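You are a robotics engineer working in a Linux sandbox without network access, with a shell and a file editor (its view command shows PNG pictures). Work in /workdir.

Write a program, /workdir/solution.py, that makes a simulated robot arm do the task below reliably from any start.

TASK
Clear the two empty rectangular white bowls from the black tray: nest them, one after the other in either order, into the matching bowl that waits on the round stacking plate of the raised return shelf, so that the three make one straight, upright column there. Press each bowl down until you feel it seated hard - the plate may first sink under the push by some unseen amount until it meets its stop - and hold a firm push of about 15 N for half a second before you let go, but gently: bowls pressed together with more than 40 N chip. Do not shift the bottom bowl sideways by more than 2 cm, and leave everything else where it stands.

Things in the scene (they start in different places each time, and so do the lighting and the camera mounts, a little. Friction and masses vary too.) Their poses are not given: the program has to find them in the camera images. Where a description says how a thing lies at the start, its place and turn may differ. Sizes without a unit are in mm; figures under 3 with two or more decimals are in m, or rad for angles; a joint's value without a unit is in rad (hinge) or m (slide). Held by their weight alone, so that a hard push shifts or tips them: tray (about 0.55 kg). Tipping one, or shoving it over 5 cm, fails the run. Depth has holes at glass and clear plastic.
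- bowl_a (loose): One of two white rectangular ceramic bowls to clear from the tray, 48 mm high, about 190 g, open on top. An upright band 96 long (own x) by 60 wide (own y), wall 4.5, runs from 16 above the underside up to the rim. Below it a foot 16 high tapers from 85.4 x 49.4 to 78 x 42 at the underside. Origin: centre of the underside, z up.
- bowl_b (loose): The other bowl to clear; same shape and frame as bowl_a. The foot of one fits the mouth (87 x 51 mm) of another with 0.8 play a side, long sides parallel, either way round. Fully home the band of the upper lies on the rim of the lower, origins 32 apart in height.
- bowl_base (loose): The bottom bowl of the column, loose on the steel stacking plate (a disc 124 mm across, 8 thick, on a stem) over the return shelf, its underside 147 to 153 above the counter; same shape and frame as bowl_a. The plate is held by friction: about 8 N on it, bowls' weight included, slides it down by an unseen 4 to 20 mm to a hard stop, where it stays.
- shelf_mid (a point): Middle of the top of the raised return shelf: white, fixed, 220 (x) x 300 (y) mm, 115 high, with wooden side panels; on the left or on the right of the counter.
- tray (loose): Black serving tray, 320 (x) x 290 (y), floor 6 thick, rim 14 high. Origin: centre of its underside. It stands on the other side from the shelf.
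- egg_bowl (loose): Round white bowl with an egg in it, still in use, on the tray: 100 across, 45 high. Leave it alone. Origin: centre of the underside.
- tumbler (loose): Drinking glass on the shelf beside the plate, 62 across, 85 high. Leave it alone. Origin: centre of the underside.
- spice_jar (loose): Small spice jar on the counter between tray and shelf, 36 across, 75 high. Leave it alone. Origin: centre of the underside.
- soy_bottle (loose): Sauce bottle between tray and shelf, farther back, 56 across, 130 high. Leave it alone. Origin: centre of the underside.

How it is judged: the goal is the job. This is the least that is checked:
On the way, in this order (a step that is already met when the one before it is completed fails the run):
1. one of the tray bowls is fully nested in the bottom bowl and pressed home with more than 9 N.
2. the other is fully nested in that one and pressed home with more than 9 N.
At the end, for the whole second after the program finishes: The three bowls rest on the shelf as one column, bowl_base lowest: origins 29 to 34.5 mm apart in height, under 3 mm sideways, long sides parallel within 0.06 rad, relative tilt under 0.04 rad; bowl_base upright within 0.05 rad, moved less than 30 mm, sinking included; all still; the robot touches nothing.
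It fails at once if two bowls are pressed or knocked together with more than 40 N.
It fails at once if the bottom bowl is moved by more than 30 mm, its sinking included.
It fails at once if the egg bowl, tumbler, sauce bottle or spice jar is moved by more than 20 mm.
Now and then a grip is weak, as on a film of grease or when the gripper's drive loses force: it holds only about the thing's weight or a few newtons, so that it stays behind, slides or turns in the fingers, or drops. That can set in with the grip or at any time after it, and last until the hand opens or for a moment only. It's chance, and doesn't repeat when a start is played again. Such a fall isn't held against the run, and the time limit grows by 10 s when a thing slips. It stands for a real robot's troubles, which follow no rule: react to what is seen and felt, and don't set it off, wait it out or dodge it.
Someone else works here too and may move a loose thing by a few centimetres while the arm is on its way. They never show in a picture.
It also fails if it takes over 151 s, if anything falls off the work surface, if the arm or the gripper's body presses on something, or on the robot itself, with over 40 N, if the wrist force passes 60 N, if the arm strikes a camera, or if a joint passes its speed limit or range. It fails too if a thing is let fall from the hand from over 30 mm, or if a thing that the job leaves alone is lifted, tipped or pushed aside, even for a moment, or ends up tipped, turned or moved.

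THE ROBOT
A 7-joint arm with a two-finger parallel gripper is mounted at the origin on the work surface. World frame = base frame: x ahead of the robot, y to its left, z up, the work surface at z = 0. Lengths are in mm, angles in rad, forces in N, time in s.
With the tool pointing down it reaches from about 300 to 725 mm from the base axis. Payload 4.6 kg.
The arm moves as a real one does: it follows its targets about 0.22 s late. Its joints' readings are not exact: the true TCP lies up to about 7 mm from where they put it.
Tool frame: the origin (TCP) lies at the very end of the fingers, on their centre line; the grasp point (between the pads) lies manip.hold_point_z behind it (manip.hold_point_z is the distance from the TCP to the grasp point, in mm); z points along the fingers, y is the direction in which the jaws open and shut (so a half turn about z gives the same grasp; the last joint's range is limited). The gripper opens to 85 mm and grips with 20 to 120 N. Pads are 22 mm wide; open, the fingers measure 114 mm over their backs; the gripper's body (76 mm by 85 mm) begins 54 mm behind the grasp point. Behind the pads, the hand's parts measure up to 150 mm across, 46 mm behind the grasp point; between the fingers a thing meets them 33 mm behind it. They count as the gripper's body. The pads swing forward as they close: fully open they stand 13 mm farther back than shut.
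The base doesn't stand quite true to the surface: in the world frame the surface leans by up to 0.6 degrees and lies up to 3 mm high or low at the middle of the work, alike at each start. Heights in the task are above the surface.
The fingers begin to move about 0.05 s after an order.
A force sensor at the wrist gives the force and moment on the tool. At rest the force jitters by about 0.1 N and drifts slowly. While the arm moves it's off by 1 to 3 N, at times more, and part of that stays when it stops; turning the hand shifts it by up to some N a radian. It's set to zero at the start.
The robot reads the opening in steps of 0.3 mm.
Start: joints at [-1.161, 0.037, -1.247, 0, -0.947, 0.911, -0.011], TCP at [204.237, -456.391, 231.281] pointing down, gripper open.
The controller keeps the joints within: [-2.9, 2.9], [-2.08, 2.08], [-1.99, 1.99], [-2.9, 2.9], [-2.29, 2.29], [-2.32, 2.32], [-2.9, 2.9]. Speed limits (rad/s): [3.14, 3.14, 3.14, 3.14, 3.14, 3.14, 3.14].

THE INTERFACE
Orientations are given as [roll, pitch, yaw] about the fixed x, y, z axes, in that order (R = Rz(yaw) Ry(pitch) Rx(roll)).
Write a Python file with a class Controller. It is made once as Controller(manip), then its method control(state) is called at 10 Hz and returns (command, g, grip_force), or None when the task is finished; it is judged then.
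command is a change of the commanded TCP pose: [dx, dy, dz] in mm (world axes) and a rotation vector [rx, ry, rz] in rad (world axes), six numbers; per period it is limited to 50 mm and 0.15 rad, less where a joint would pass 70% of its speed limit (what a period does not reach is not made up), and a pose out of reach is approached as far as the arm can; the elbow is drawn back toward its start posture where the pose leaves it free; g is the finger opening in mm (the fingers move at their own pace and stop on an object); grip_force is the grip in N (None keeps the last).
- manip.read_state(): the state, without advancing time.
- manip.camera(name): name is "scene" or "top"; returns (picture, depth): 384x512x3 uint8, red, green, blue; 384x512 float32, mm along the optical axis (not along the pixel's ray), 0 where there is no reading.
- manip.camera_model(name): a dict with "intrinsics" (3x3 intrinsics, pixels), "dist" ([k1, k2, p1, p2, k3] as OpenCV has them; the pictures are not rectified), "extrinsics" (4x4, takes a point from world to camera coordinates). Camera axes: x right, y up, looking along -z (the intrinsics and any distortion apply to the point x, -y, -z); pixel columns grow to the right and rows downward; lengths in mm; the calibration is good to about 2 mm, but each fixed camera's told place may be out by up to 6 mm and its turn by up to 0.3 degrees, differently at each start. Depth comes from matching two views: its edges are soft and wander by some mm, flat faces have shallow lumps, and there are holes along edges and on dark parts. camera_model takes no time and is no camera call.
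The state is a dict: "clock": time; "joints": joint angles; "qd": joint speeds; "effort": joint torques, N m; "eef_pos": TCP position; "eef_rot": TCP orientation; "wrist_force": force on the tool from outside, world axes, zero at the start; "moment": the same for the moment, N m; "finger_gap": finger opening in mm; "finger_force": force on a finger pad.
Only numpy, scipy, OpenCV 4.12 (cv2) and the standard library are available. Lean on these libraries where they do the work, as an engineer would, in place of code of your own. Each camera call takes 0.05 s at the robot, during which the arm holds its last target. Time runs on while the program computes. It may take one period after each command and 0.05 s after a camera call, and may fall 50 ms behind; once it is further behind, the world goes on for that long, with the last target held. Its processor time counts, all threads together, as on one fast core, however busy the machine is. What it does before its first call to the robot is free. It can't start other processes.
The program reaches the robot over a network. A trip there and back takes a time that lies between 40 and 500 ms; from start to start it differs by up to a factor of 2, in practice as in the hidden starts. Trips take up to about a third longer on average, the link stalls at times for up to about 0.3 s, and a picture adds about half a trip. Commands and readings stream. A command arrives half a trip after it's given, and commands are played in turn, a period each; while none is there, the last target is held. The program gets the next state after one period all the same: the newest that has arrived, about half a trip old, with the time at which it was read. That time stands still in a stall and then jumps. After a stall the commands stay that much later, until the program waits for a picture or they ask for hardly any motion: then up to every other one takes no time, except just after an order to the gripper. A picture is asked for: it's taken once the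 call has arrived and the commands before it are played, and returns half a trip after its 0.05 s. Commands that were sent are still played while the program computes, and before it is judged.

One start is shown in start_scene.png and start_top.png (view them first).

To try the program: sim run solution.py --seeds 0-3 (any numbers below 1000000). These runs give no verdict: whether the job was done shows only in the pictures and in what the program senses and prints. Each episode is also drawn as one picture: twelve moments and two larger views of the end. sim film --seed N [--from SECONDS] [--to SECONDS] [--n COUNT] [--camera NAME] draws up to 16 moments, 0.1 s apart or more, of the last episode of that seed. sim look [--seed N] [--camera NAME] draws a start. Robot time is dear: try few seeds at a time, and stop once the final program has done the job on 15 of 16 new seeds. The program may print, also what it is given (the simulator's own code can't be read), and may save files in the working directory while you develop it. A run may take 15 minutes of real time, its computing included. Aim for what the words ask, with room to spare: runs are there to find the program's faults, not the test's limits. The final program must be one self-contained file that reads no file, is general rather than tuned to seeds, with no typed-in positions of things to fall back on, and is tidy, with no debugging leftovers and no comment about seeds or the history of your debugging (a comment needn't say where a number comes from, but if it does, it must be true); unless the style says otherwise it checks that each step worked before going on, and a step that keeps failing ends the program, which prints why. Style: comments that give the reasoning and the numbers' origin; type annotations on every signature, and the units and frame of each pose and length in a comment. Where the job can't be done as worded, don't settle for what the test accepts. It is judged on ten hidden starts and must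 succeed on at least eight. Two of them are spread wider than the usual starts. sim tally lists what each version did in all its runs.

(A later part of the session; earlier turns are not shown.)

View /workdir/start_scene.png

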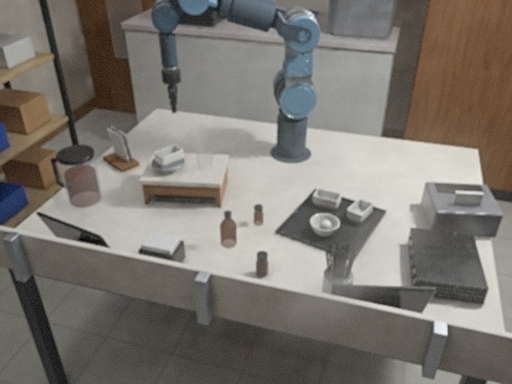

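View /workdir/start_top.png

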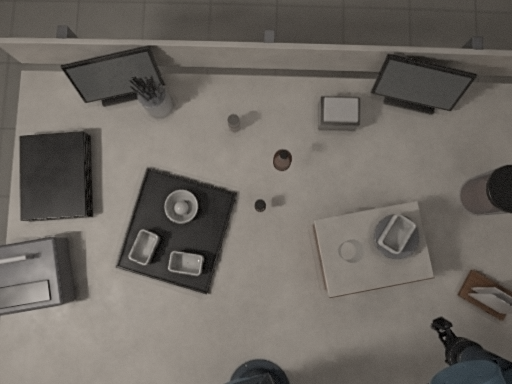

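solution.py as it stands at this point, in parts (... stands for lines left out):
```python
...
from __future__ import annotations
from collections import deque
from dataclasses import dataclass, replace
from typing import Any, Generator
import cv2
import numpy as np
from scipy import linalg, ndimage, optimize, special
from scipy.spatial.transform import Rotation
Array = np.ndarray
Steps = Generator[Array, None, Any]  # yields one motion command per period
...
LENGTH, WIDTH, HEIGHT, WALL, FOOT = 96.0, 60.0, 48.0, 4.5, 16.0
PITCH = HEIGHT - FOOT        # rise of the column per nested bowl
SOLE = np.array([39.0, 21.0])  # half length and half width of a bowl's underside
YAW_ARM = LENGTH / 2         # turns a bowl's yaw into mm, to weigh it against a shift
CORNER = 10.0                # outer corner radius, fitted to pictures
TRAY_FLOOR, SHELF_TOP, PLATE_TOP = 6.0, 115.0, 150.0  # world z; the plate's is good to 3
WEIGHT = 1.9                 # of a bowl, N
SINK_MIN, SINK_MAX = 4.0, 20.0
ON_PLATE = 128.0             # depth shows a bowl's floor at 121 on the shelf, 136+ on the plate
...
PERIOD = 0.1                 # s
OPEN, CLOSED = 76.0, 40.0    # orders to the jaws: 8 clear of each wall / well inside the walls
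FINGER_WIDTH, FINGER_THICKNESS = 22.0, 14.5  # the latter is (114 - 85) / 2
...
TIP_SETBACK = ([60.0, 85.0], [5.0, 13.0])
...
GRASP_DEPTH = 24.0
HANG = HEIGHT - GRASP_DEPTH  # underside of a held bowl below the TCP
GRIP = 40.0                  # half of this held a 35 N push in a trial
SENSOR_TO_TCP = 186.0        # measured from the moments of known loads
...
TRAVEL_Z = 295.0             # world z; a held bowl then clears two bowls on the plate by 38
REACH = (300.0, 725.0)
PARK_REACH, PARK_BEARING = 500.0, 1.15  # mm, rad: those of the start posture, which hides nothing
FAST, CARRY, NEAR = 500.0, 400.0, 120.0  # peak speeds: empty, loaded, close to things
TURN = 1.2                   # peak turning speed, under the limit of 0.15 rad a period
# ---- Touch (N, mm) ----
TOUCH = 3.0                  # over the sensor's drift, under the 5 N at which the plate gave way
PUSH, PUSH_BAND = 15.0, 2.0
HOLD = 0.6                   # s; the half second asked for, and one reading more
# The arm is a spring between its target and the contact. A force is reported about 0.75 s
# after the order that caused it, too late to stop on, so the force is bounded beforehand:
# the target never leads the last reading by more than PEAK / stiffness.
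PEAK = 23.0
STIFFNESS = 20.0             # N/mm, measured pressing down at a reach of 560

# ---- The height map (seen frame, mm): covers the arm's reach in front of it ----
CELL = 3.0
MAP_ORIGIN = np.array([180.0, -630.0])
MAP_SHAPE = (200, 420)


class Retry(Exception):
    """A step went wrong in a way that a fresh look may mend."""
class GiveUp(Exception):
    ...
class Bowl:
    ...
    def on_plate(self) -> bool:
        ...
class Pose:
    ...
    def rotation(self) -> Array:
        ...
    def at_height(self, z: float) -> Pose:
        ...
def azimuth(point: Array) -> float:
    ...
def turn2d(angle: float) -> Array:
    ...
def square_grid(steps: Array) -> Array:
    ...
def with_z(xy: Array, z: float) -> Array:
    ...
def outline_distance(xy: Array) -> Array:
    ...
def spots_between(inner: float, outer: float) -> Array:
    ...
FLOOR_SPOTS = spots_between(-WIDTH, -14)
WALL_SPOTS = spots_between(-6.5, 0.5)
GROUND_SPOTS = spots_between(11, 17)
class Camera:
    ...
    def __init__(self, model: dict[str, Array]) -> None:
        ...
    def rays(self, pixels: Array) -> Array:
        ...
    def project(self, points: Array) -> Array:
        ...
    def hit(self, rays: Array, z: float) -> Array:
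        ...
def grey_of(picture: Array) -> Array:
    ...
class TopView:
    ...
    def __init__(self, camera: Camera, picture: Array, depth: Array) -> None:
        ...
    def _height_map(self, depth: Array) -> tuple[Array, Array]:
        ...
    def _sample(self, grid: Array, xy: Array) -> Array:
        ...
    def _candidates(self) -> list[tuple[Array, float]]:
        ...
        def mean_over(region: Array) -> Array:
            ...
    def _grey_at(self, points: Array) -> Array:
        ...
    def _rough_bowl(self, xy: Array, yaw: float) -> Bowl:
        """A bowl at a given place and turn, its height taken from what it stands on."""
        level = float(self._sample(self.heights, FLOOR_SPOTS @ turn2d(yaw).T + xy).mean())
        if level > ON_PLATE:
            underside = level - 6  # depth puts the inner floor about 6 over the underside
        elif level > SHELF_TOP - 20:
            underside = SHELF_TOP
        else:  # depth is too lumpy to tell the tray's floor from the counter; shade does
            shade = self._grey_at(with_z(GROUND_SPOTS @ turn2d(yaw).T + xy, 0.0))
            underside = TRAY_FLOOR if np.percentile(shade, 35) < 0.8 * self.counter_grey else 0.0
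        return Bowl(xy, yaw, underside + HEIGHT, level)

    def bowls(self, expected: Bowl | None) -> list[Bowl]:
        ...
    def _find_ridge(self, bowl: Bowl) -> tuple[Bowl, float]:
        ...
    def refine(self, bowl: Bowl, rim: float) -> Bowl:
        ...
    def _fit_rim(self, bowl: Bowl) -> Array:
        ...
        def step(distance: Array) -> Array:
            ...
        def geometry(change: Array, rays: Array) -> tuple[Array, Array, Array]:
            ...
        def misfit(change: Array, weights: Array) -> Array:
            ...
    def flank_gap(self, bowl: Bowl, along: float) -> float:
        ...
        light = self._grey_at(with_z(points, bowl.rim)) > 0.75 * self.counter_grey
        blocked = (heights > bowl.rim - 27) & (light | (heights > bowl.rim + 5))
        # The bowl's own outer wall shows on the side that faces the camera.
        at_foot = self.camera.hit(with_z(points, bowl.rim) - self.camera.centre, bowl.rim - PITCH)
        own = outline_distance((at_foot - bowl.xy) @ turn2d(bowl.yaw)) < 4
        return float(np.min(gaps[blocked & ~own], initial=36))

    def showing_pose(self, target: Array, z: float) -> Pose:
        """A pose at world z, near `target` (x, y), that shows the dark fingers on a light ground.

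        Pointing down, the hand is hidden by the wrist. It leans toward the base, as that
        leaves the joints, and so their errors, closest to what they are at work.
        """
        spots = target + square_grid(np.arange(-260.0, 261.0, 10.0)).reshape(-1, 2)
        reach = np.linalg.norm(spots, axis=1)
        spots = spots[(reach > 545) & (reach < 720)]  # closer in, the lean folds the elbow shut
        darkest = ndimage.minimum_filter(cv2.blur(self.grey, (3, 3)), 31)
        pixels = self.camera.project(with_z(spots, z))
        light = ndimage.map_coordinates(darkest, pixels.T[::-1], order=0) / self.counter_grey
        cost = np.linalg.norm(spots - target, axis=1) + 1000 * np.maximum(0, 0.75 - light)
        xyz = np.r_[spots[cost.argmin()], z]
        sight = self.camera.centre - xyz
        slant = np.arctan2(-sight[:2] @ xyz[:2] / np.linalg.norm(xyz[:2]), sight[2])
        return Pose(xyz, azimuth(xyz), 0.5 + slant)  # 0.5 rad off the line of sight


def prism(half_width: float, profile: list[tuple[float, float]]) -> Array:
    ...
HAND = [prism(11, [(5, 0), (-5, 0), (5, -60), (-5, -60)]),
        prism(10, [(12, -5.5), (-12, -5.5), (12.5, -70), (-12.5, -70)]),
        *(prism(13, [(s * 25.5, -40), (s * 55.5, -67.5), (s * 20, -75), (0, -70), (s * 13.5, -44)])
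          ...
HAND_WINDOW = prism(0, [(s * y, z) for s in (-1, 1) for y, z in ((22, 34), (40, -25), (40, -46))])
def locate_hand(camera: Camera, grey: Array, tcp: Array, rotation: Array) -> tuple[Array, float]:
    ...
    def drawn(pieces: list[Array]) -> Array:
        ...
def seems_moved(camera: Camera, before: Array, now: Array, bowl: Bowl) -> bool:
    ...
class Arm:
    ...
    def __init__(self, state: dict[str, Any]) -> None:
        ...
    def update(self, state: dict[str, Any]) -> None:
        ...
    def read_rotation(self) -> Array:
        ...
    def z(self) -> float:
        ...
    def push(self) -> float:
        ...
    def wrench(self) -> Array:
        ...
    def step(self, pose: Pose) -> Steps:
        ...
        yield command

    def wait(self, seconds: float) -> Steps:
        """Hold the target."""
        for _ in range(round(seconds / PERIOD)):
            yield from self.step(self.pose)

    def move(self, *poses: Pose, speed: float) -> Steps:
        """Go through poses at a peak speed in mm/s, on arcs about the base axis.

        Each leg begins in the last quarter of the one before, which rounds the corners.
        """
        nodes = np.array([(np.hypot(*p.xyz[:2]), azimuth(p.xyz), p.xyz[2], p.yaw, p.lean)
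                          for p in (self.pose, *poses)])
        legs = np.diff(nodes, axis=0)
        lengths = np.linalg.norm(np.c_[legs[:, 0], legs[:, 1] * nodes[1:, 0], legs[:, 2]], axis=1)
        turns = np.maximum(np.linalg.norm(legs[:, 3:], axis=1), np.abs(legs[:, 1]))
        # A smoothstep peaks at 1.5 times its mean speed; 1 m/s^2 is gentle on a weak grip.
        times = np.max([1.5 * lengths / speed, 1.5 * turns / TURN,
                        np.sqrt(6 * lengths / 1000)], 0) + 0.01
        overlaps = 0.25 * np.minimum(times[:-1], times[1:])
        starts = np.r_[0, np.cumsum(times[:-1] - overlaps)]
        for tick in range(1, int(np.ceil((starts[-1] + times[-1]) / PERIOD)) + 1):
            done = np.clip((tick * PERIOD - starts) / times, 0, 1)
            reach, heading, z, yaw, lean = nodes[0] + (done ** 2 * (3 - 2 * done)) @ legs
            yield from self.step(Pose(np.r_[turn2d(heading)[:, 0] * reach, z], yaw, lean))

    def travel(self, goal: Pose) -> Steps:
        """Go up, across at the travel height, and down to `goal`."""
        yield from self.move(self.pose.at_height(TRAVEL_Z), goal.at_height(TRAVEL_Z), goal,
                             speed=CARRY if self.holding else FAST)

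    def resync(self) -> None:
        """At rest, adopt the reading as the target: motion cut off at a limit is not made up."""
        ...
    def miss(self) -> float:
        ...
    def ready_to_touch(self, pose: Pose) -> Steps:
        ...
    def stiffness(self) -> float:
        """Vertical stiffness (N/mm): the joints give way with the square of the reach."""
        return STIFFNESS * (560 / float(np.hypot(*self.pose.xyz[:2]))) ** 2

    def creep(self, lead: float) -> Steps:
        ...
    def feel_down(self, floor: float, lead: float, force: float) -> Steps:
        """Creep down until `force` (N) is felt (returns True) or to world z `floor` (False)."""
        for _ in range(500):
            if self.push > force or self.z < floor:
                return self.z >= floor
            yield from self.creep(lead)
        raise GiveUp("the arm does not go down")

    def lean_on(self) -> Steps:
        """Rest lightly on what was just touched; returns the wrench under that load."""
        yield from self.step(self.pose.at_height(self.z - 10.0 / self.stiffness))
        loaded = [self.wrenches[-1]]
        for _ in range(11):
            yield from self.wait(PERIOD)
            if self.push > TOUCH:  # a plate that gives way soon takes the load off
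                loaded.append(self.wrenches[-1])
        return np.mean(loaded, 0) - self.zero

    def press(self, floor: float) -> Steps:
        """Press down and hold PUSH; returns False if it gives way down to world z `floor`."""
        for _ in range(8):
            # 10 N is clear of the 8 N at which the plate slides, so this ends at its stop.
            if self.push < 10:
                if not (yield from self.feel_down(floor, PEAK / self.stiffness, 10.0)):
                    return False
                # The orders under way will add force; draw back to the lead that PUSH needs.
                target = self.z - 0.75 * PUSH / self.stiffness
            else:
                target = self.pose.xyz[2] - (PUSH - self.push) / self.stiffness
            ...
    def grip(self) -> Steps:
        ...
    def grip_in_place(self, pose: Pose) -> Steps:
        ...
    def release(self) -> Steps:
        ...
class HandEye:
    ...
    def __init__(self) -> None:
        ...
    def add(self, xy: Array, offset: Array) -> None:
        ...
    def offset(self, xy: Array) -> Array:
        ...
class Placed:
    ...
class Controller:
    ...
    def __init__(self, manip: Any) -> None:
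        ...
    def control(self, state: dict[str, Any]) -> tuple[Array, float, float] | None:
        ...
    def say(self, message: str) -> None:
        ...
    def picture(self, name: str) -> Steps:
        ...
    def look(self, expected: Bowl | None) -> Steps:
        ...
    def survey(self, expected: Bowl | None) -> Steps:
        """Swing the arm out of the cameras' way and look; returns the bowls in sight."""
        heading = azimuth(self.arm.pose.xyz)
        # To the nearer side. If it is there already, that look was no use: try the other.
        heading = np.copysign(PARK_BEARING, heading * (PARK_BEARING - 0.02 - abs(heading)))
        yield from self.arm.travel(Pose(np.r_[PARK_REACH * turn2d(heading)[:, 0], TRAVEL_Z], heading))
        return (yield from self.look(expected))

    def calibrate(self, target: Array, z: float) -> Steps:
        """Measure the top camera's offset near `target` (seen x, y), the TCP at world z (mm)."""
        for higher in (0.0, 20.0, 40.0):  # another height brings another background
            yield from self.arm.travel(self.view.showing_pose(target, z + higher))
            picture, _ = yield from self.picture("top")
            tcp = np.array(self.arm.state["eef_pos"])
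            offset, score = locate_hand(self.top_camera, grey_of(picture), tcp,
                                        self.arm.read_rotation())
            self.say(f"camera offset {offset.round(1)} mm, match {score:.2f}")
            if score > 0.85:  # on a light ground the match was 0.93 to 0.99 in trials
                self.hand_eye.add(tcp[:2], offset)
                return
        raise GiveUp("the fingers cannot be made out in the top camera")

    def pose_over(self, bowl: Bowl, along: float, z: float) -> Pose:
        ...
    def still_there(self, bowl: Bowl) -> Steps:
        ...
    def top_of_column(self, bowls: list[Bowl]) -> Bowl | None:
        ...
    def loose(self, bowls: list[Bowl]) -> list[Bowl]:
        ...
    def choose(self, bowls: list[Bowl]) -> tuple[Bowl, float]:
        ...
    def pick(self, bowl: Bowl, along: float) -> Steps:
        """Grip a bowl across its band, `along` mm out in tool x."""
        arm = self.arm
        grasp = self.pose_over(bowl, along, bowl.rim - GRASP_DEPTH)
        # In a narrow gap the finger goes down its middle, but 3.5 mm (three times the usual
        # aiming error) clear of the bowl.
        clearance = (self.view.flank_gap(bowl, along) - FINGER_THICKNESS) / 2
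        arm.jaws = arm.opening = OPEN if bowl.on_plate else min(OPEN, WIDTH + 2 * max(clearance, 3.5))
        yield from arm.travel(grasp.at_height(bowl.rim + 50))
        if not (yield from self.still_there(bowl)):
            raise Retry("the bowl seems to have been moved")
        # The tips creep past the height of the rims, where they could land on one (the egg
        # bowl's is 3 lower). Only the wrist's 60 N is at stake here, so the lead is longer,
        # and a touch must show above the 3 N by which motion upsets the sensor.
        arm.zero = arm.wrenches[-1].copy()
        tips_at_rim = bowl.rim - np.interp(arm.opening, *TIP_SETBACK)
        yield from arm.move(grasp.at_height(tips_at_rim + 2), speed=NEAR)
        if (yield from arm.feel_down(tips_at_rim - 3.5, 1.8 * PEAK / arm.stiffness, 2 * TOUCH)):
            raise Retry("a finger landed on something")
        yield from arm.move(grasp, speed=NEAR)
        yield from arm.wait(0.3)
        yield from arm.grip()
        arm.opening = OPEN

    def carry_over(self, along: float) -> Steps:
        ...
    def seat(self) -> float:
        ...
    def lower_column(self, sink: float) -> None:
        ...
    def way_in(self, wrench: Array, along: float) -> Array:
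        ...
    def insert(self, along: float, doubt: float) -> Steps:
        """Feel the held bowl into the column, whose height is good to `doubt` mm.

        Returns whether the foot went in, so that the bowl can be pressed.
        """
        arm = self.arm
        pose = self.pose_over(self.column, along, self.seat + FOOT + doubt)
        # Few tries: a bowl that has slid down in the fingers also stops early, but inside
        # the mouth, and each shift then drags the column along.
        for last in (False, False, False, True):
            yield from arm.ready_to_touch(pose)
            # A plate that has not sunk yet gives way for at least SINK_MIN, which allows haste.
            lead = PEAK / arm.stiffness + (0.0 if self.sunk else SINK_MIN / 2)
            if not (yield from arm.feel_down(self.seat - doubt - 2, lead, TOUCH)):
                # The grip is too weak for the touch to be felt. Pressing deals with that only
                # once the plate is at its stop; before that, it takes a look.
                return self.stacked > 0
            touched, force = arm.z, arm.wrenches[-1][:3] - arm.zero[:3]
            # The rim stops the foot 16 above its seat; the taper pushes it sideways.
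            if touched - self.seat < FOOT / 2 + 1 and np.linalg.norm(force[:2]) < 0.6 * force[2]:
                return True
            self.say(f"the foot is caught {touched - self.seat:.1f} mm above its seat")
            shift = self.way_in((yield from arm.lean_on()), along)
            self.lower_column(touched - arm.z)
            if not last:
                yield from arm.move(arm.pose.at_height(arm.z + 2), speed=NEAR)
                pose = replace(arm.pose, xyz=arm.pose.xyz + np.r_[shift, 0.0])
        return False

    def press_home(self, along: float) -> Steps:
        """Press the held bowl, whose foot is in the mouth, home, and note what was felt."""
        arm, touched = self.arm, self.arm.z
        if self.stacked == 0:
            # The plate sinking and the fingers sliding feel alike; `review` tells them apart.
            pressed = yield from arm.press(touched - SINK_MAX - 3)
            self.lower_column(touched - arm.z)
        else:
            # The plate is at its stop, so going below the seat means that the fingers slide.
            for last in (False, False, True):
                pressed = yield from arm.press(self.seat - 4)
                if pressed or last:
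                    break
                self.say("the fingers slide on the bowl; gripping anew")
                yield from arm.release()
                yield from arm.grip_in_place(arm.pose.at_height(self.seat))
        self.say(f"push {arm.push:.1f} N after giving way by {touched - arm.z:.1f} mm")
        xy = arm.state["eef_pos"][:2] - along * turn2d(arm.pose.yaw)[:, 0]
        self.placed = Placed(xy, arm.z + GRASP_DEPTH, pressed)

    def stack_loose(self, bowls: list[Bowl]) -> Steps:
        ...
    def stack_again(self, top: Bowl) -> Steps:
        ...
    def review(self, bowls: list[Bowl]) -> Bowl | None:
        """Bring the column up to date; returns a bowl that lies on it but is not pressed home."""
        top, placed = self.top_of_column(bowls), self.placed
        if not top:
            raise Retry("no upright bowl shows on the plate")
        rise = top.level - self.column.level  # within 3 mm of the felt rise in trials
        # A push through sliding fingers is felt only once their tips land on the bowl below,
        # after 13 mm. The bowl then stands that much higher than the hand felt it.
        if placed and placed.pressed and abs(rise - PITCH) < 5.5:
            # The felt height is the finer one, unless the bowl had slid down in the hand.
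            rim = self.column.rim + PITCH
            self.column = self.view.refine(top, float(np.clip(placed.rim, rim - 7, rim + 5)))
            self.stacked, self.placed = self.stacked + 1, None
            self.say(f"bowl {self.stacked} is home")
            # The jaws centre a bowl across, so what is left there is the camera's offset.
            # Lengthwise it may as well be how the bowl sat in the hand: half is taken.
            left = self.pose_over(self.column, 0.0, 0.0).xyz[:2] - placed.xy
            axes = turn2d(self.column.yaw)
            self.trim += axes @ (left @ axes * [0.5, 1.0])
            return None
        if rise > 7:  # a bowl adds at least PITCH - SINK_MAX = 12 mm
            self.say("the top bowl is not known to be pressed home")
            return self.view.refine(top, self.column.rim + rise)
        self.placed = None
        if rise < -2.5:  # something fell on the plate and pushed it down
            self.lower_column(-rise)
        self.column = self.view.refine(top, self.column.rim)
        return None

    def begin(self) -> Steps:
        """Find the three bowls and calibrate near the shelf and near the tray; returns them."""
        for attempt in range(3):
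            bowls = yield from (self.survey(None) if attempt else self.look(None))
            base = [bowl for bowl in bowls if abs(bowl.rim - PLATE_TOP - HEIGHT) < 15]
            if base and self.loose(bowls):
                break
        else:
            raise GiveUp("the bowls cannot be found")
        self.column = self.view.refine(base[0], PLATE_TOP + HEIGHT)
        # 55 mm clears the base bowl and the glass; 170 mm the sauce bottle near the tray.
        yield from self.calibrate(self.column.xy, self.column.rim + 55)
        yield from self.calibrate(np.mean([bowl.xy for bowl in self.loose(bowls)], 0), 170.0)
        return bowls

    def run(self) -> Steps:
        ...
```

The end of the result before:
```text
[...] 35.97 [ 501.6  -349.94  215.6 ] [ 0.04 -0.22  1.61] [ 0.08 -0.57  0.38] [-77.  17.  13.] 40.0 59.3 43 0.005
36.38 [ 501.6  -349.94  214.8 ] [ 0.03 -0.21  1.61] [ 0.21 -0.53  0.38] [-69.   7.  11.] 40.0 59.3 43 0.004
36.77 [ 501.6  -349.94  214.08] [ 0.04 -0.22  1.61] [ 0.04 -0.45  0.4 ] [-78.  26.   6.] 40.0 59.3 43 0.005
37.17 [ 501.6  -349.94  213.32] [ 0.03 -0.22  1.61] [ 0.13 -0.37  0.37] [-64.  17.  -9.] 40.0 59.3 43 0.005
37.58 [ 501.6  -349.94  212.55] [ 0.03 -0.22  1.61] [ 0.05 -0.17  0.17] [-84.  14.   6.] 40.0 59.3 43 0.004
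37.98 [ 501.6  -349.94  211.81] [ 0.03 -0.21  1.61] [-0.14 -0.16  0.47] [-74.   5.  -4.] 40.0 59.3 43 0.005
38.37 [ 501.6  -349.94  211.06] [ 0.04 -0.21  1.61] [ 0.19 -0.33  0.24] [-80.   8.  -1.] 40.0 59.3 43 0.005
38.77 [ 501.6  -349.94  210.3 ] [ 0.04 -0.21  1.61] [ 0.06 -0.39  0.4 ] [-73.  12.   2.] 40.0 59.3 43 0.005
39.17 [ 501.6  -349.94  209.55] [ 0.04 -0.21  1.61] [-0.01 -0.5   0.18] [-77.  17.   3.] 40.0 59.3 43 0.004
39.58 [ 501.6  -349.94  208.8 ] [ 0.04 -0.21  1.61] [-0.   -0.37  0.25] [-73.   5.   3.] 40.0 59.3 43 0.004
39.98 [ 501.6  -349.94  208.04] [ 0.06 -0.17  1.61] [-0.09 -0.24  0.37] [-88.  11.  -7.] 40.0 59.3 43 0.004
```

```bash
cd /workdir; python3 - <<'E'
s=open('solution.py').read()
def rep(a,b,n=1):
    global s
    assert s.count(a)==n,(a,s.count(a)); s=s.replace(a,b)
def between(a,b,new):
    global s
    i=s.index(a); j=s.index(b,i) if b else len(s); s=s[:i]+new+s[j:]
rep("    def showing_pose",'''    def clearest_bow(self, start: Array, goal: Array) -> float:
        """How far (mm) to bow the arc from `start` to `goal` (x, y) outward to pass over least.

        A bowl that slips should find the bare counter or shelf under it.
        """
        things = ((self.heights > 25) & (np.abs(self.heights - SHELF_TOP) > 15)) | (self.gaps > 2)
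        under = ndimage.uniform_filter(things.astype(float), round(1.25 * LENGTH / CELL))
        progress = np.linspace(0, 1, 40)
        bows = np.arange(-240.0, 81.0, 20.0)
        reach = (np.interp(progress, (0, 1), np.linalg.norm([start, goal], axis=1))
                 + np.outer(bows, np.sin(np.pi * progress)))
        heading = np.interp(progress, (0, 1), (azimuth(start), azimuth(goal)))
        paths = reach[..., None] * np.c_[np.cos(heading), np.sin(heading)]
        # Passing over the spice jar costs about as much as a detour of 200 mm.
        cost = self._sample(under, paths).mean(1) + 7e-5 * np.abs(bows)
        cost[(bows < 0) & (reach.min(1) < REACH[0] + 40)] = np.inf
        cost[(bows > 0) & (reach.max(1) > REACH[1] - 40)] = np.inf
        return float(bows[cost.argmin()])

    def showing_pose''')
rep("def move(self, *poses: Pose, speed: float)","def move(self, *poses: Pose, speed: float, bow: float = 0.0)")
rep('''which rounds the corners.
''','''which rounds the corners.
        The leg that swings farthest is bowed outward by `bow` mm.
''')
rep('''        lengths = np.linalg.norm(np.c_[legs[:, 0], legs[:, 1] * nodes[1:, 0], legs[:, 2]], axis=1)
''','''        bows = bow * np.eye(len(legs))[np.abs(legs[:, 1]).argmax()]
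        lengths = np.linalg.norm(
            np.c_[legs[:, 0], legs[:, 1] * nodes[1:, 0], legs[:, 2], 2 * bows], axis=1)
''')
rep('''            reach, heading, z, yaw, lean = nodes[0] + (done ** 2 * (3 - 2 * done)) @ legs
''','''            progress = done ** 2 * (3 - 2 * done)
            reach, heading, z, yaw, lean = nodes[0] + progress @ legs
            reach += bows @ np.sin(np.pi * progress)
''')
rep('''    def travel(self, goal: Pose) -> Steps:
        """Go up, across at the travel height, and down to `goal`."""''','''    def travel(self, goal: Pose, bow: float = 0.0) -> Steps:
        """Go up, across at the travel height (bowed outward by `bow` mm), and down to `goal`."""''')
rep("speed=CARRY if self.holding else FAST)","speed=CARRY if self.holding else FAST, bow=bow)")
rep('''            yield from self.arm.travel(
                self.pose_over(self.column, along, self.column.rim + HANG + 40))
''','''            goal = self.pose_over(self.column, along, self.column.rim + HANG + 40)
            yield from self.arm.travel(
                goal, self.view.clearest_bow(self.arm.pose.xyz[:2], goal.xyz[:2]))
''')
between("PEAK = 23.0","\n# ---- The height",'''PEAK = 25.0
STIFFNESS = 18.0             # N/mm downward at a reach of 560, measured in presses
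''')
between('''        """Vertical stiffness''',"\n    def creep",'''        """Downward stiffness, N/mm. The fall with reach fits presses at 490 to 715 mm."""
        return STIFFNESS * (560 / float(np.hypot(*self.pose.xyz[:2]))) ** 1.5
''')
rep("1.8 * PEAK / arm.stiffness","1.5 * PEAK / arm.stiffness")
between("    def lean_on","    def press",'''    def lean_on(self) -> Steps:
        """Rest lightly on what was just touched; returns the wrench under that load.

        Also returns how far (mm) the thing gave way meanwhile.
        """
        touched = lowest = self.z
        loaded = [self.wrenches[-1]]
        yield from self.step(self.pose.at_height(touched - 7.0 / self.stiffness))
        for _ in range(11):
            lowest = min(lowest, self.z)
            if self.push > TOUCH:  # a plate that gives way soon takes the load off
                loaded.append(self.wrenches[-1])
            yield from self.wait(PERIOD)
        return np.mean(loaded, 0) - self.zero, touched - lowest

''')
between("        # Few tries: a bowl","            # A plate that has not sunk",'''        yield from arm.ready_to_touch(pose)
        for last in (False, False, False, True):
''')
between("            shift = self.way_in(","    def press_home",'''            wrench, sink = yield from arm.lean_on()
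            self.lower_column(sink)
            if last:
                break
            shift, free = self.way_in(wrench, along), arm.zero
            yield from arm.move(arm.pose.at_height(arm.z + 2), speed=NEAR)
            yield from arm.ready_to_touch(replace(arm.pose, xyz=arm.pose.xyz + np.r_[shift, 0.0]))
            # A bowl that has slid down in the fingers also stops early, but in the mouth, and
            # the shift then drags the column: 75 N mm or more in trials, against 25 of drift.
            if np.linalg.norm((arm.zero - free)[3:5]) > 50:
                self.say("the foot is in the mouth: the bowl hangs low in the fingers")
                break
        return False

''')
rep('''            self.column = self.view.refine(top, float(np.clip(placed.rim, rim - 7, rim + 5)))
''','''            self.column = self.view.refine(top, placed.rim if placed.rim < rim + 6 else rim)
''')
rep("np.percentile(shade, 35)","np.median(shade)")
rep("base = [bowl for bowl in bowls if abs(bowl.rim - PLATE_TOP - HEIGHT) < 15]","base = [bowl for bowl in bowls if bowl.on_plate]")
open('solution.py','w').write(s)
E
cat > t4.py <<'E'
import solution as S, pickle,glob,numpy as np,cv2
T=[]
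for f in sorted(glob.glob('data/r_*'))[4:]:
    d=pickle.load(open(f,'rb')); cam=S.Camera(d['top']); v=S.TopView(cam,*d['pics'][0][1]); B=v.bowls(None); im=d['pics'][0][1][0][...,::-1].copy()
    g=[b for b in B if b.on_plate][0]
    for b in [b for b in B if not b.on_plate][:2]:
        print(round(float(np.median(v._grey_at(S.with_z(S.GROUND_SPOTS@S.turn2d(b.yaw).T+b.xy,0.)))/v.counter_grey),2),end=' ')
        bow=v.clearest_bow(b.xy,g.xy); p=np.linspace(0,1,30); r=np.hypot(*b.xy)*(1-p)+np.hypot(*g.xy)*p+bow*np.sin(np.pi*p); a=S.azimuth(b.xy)*(1-p)+S.azimuth(g.xy)*p
        cv2.polylines(im,[cam.project(np.c_[r*np.cos(a),r*np.sin(a),54+140*p]).astype(np.int32)],False,(0,0,255))
    T.append(im[100:330,70:450])
T=T[:20]; cv2.imwrite('a.png',np.vstack([np.hstack(T[i:i+4]) for i in range(0,len(T),4)]))
E
OMP_NUM_THREADS=1 python3 t4.py
```

View /workdir/a.png

```text
0.46 0.63 0.37 0.42 0.37 0.45 0.34 0.29 0.39 0.48 0.4 0.4 0.45 0.62 0.43 0.36 0.33 0.29 0.36 0.43 0.58 0.5 0.43 0.46 0.38 0.35 0.37 0.32 0.32 0.27 0.44 0.39 0.26 0.24 0.36 0.35 0.34 0.31 0.38 0.51 0.55 0.48 0.41 0.43
```

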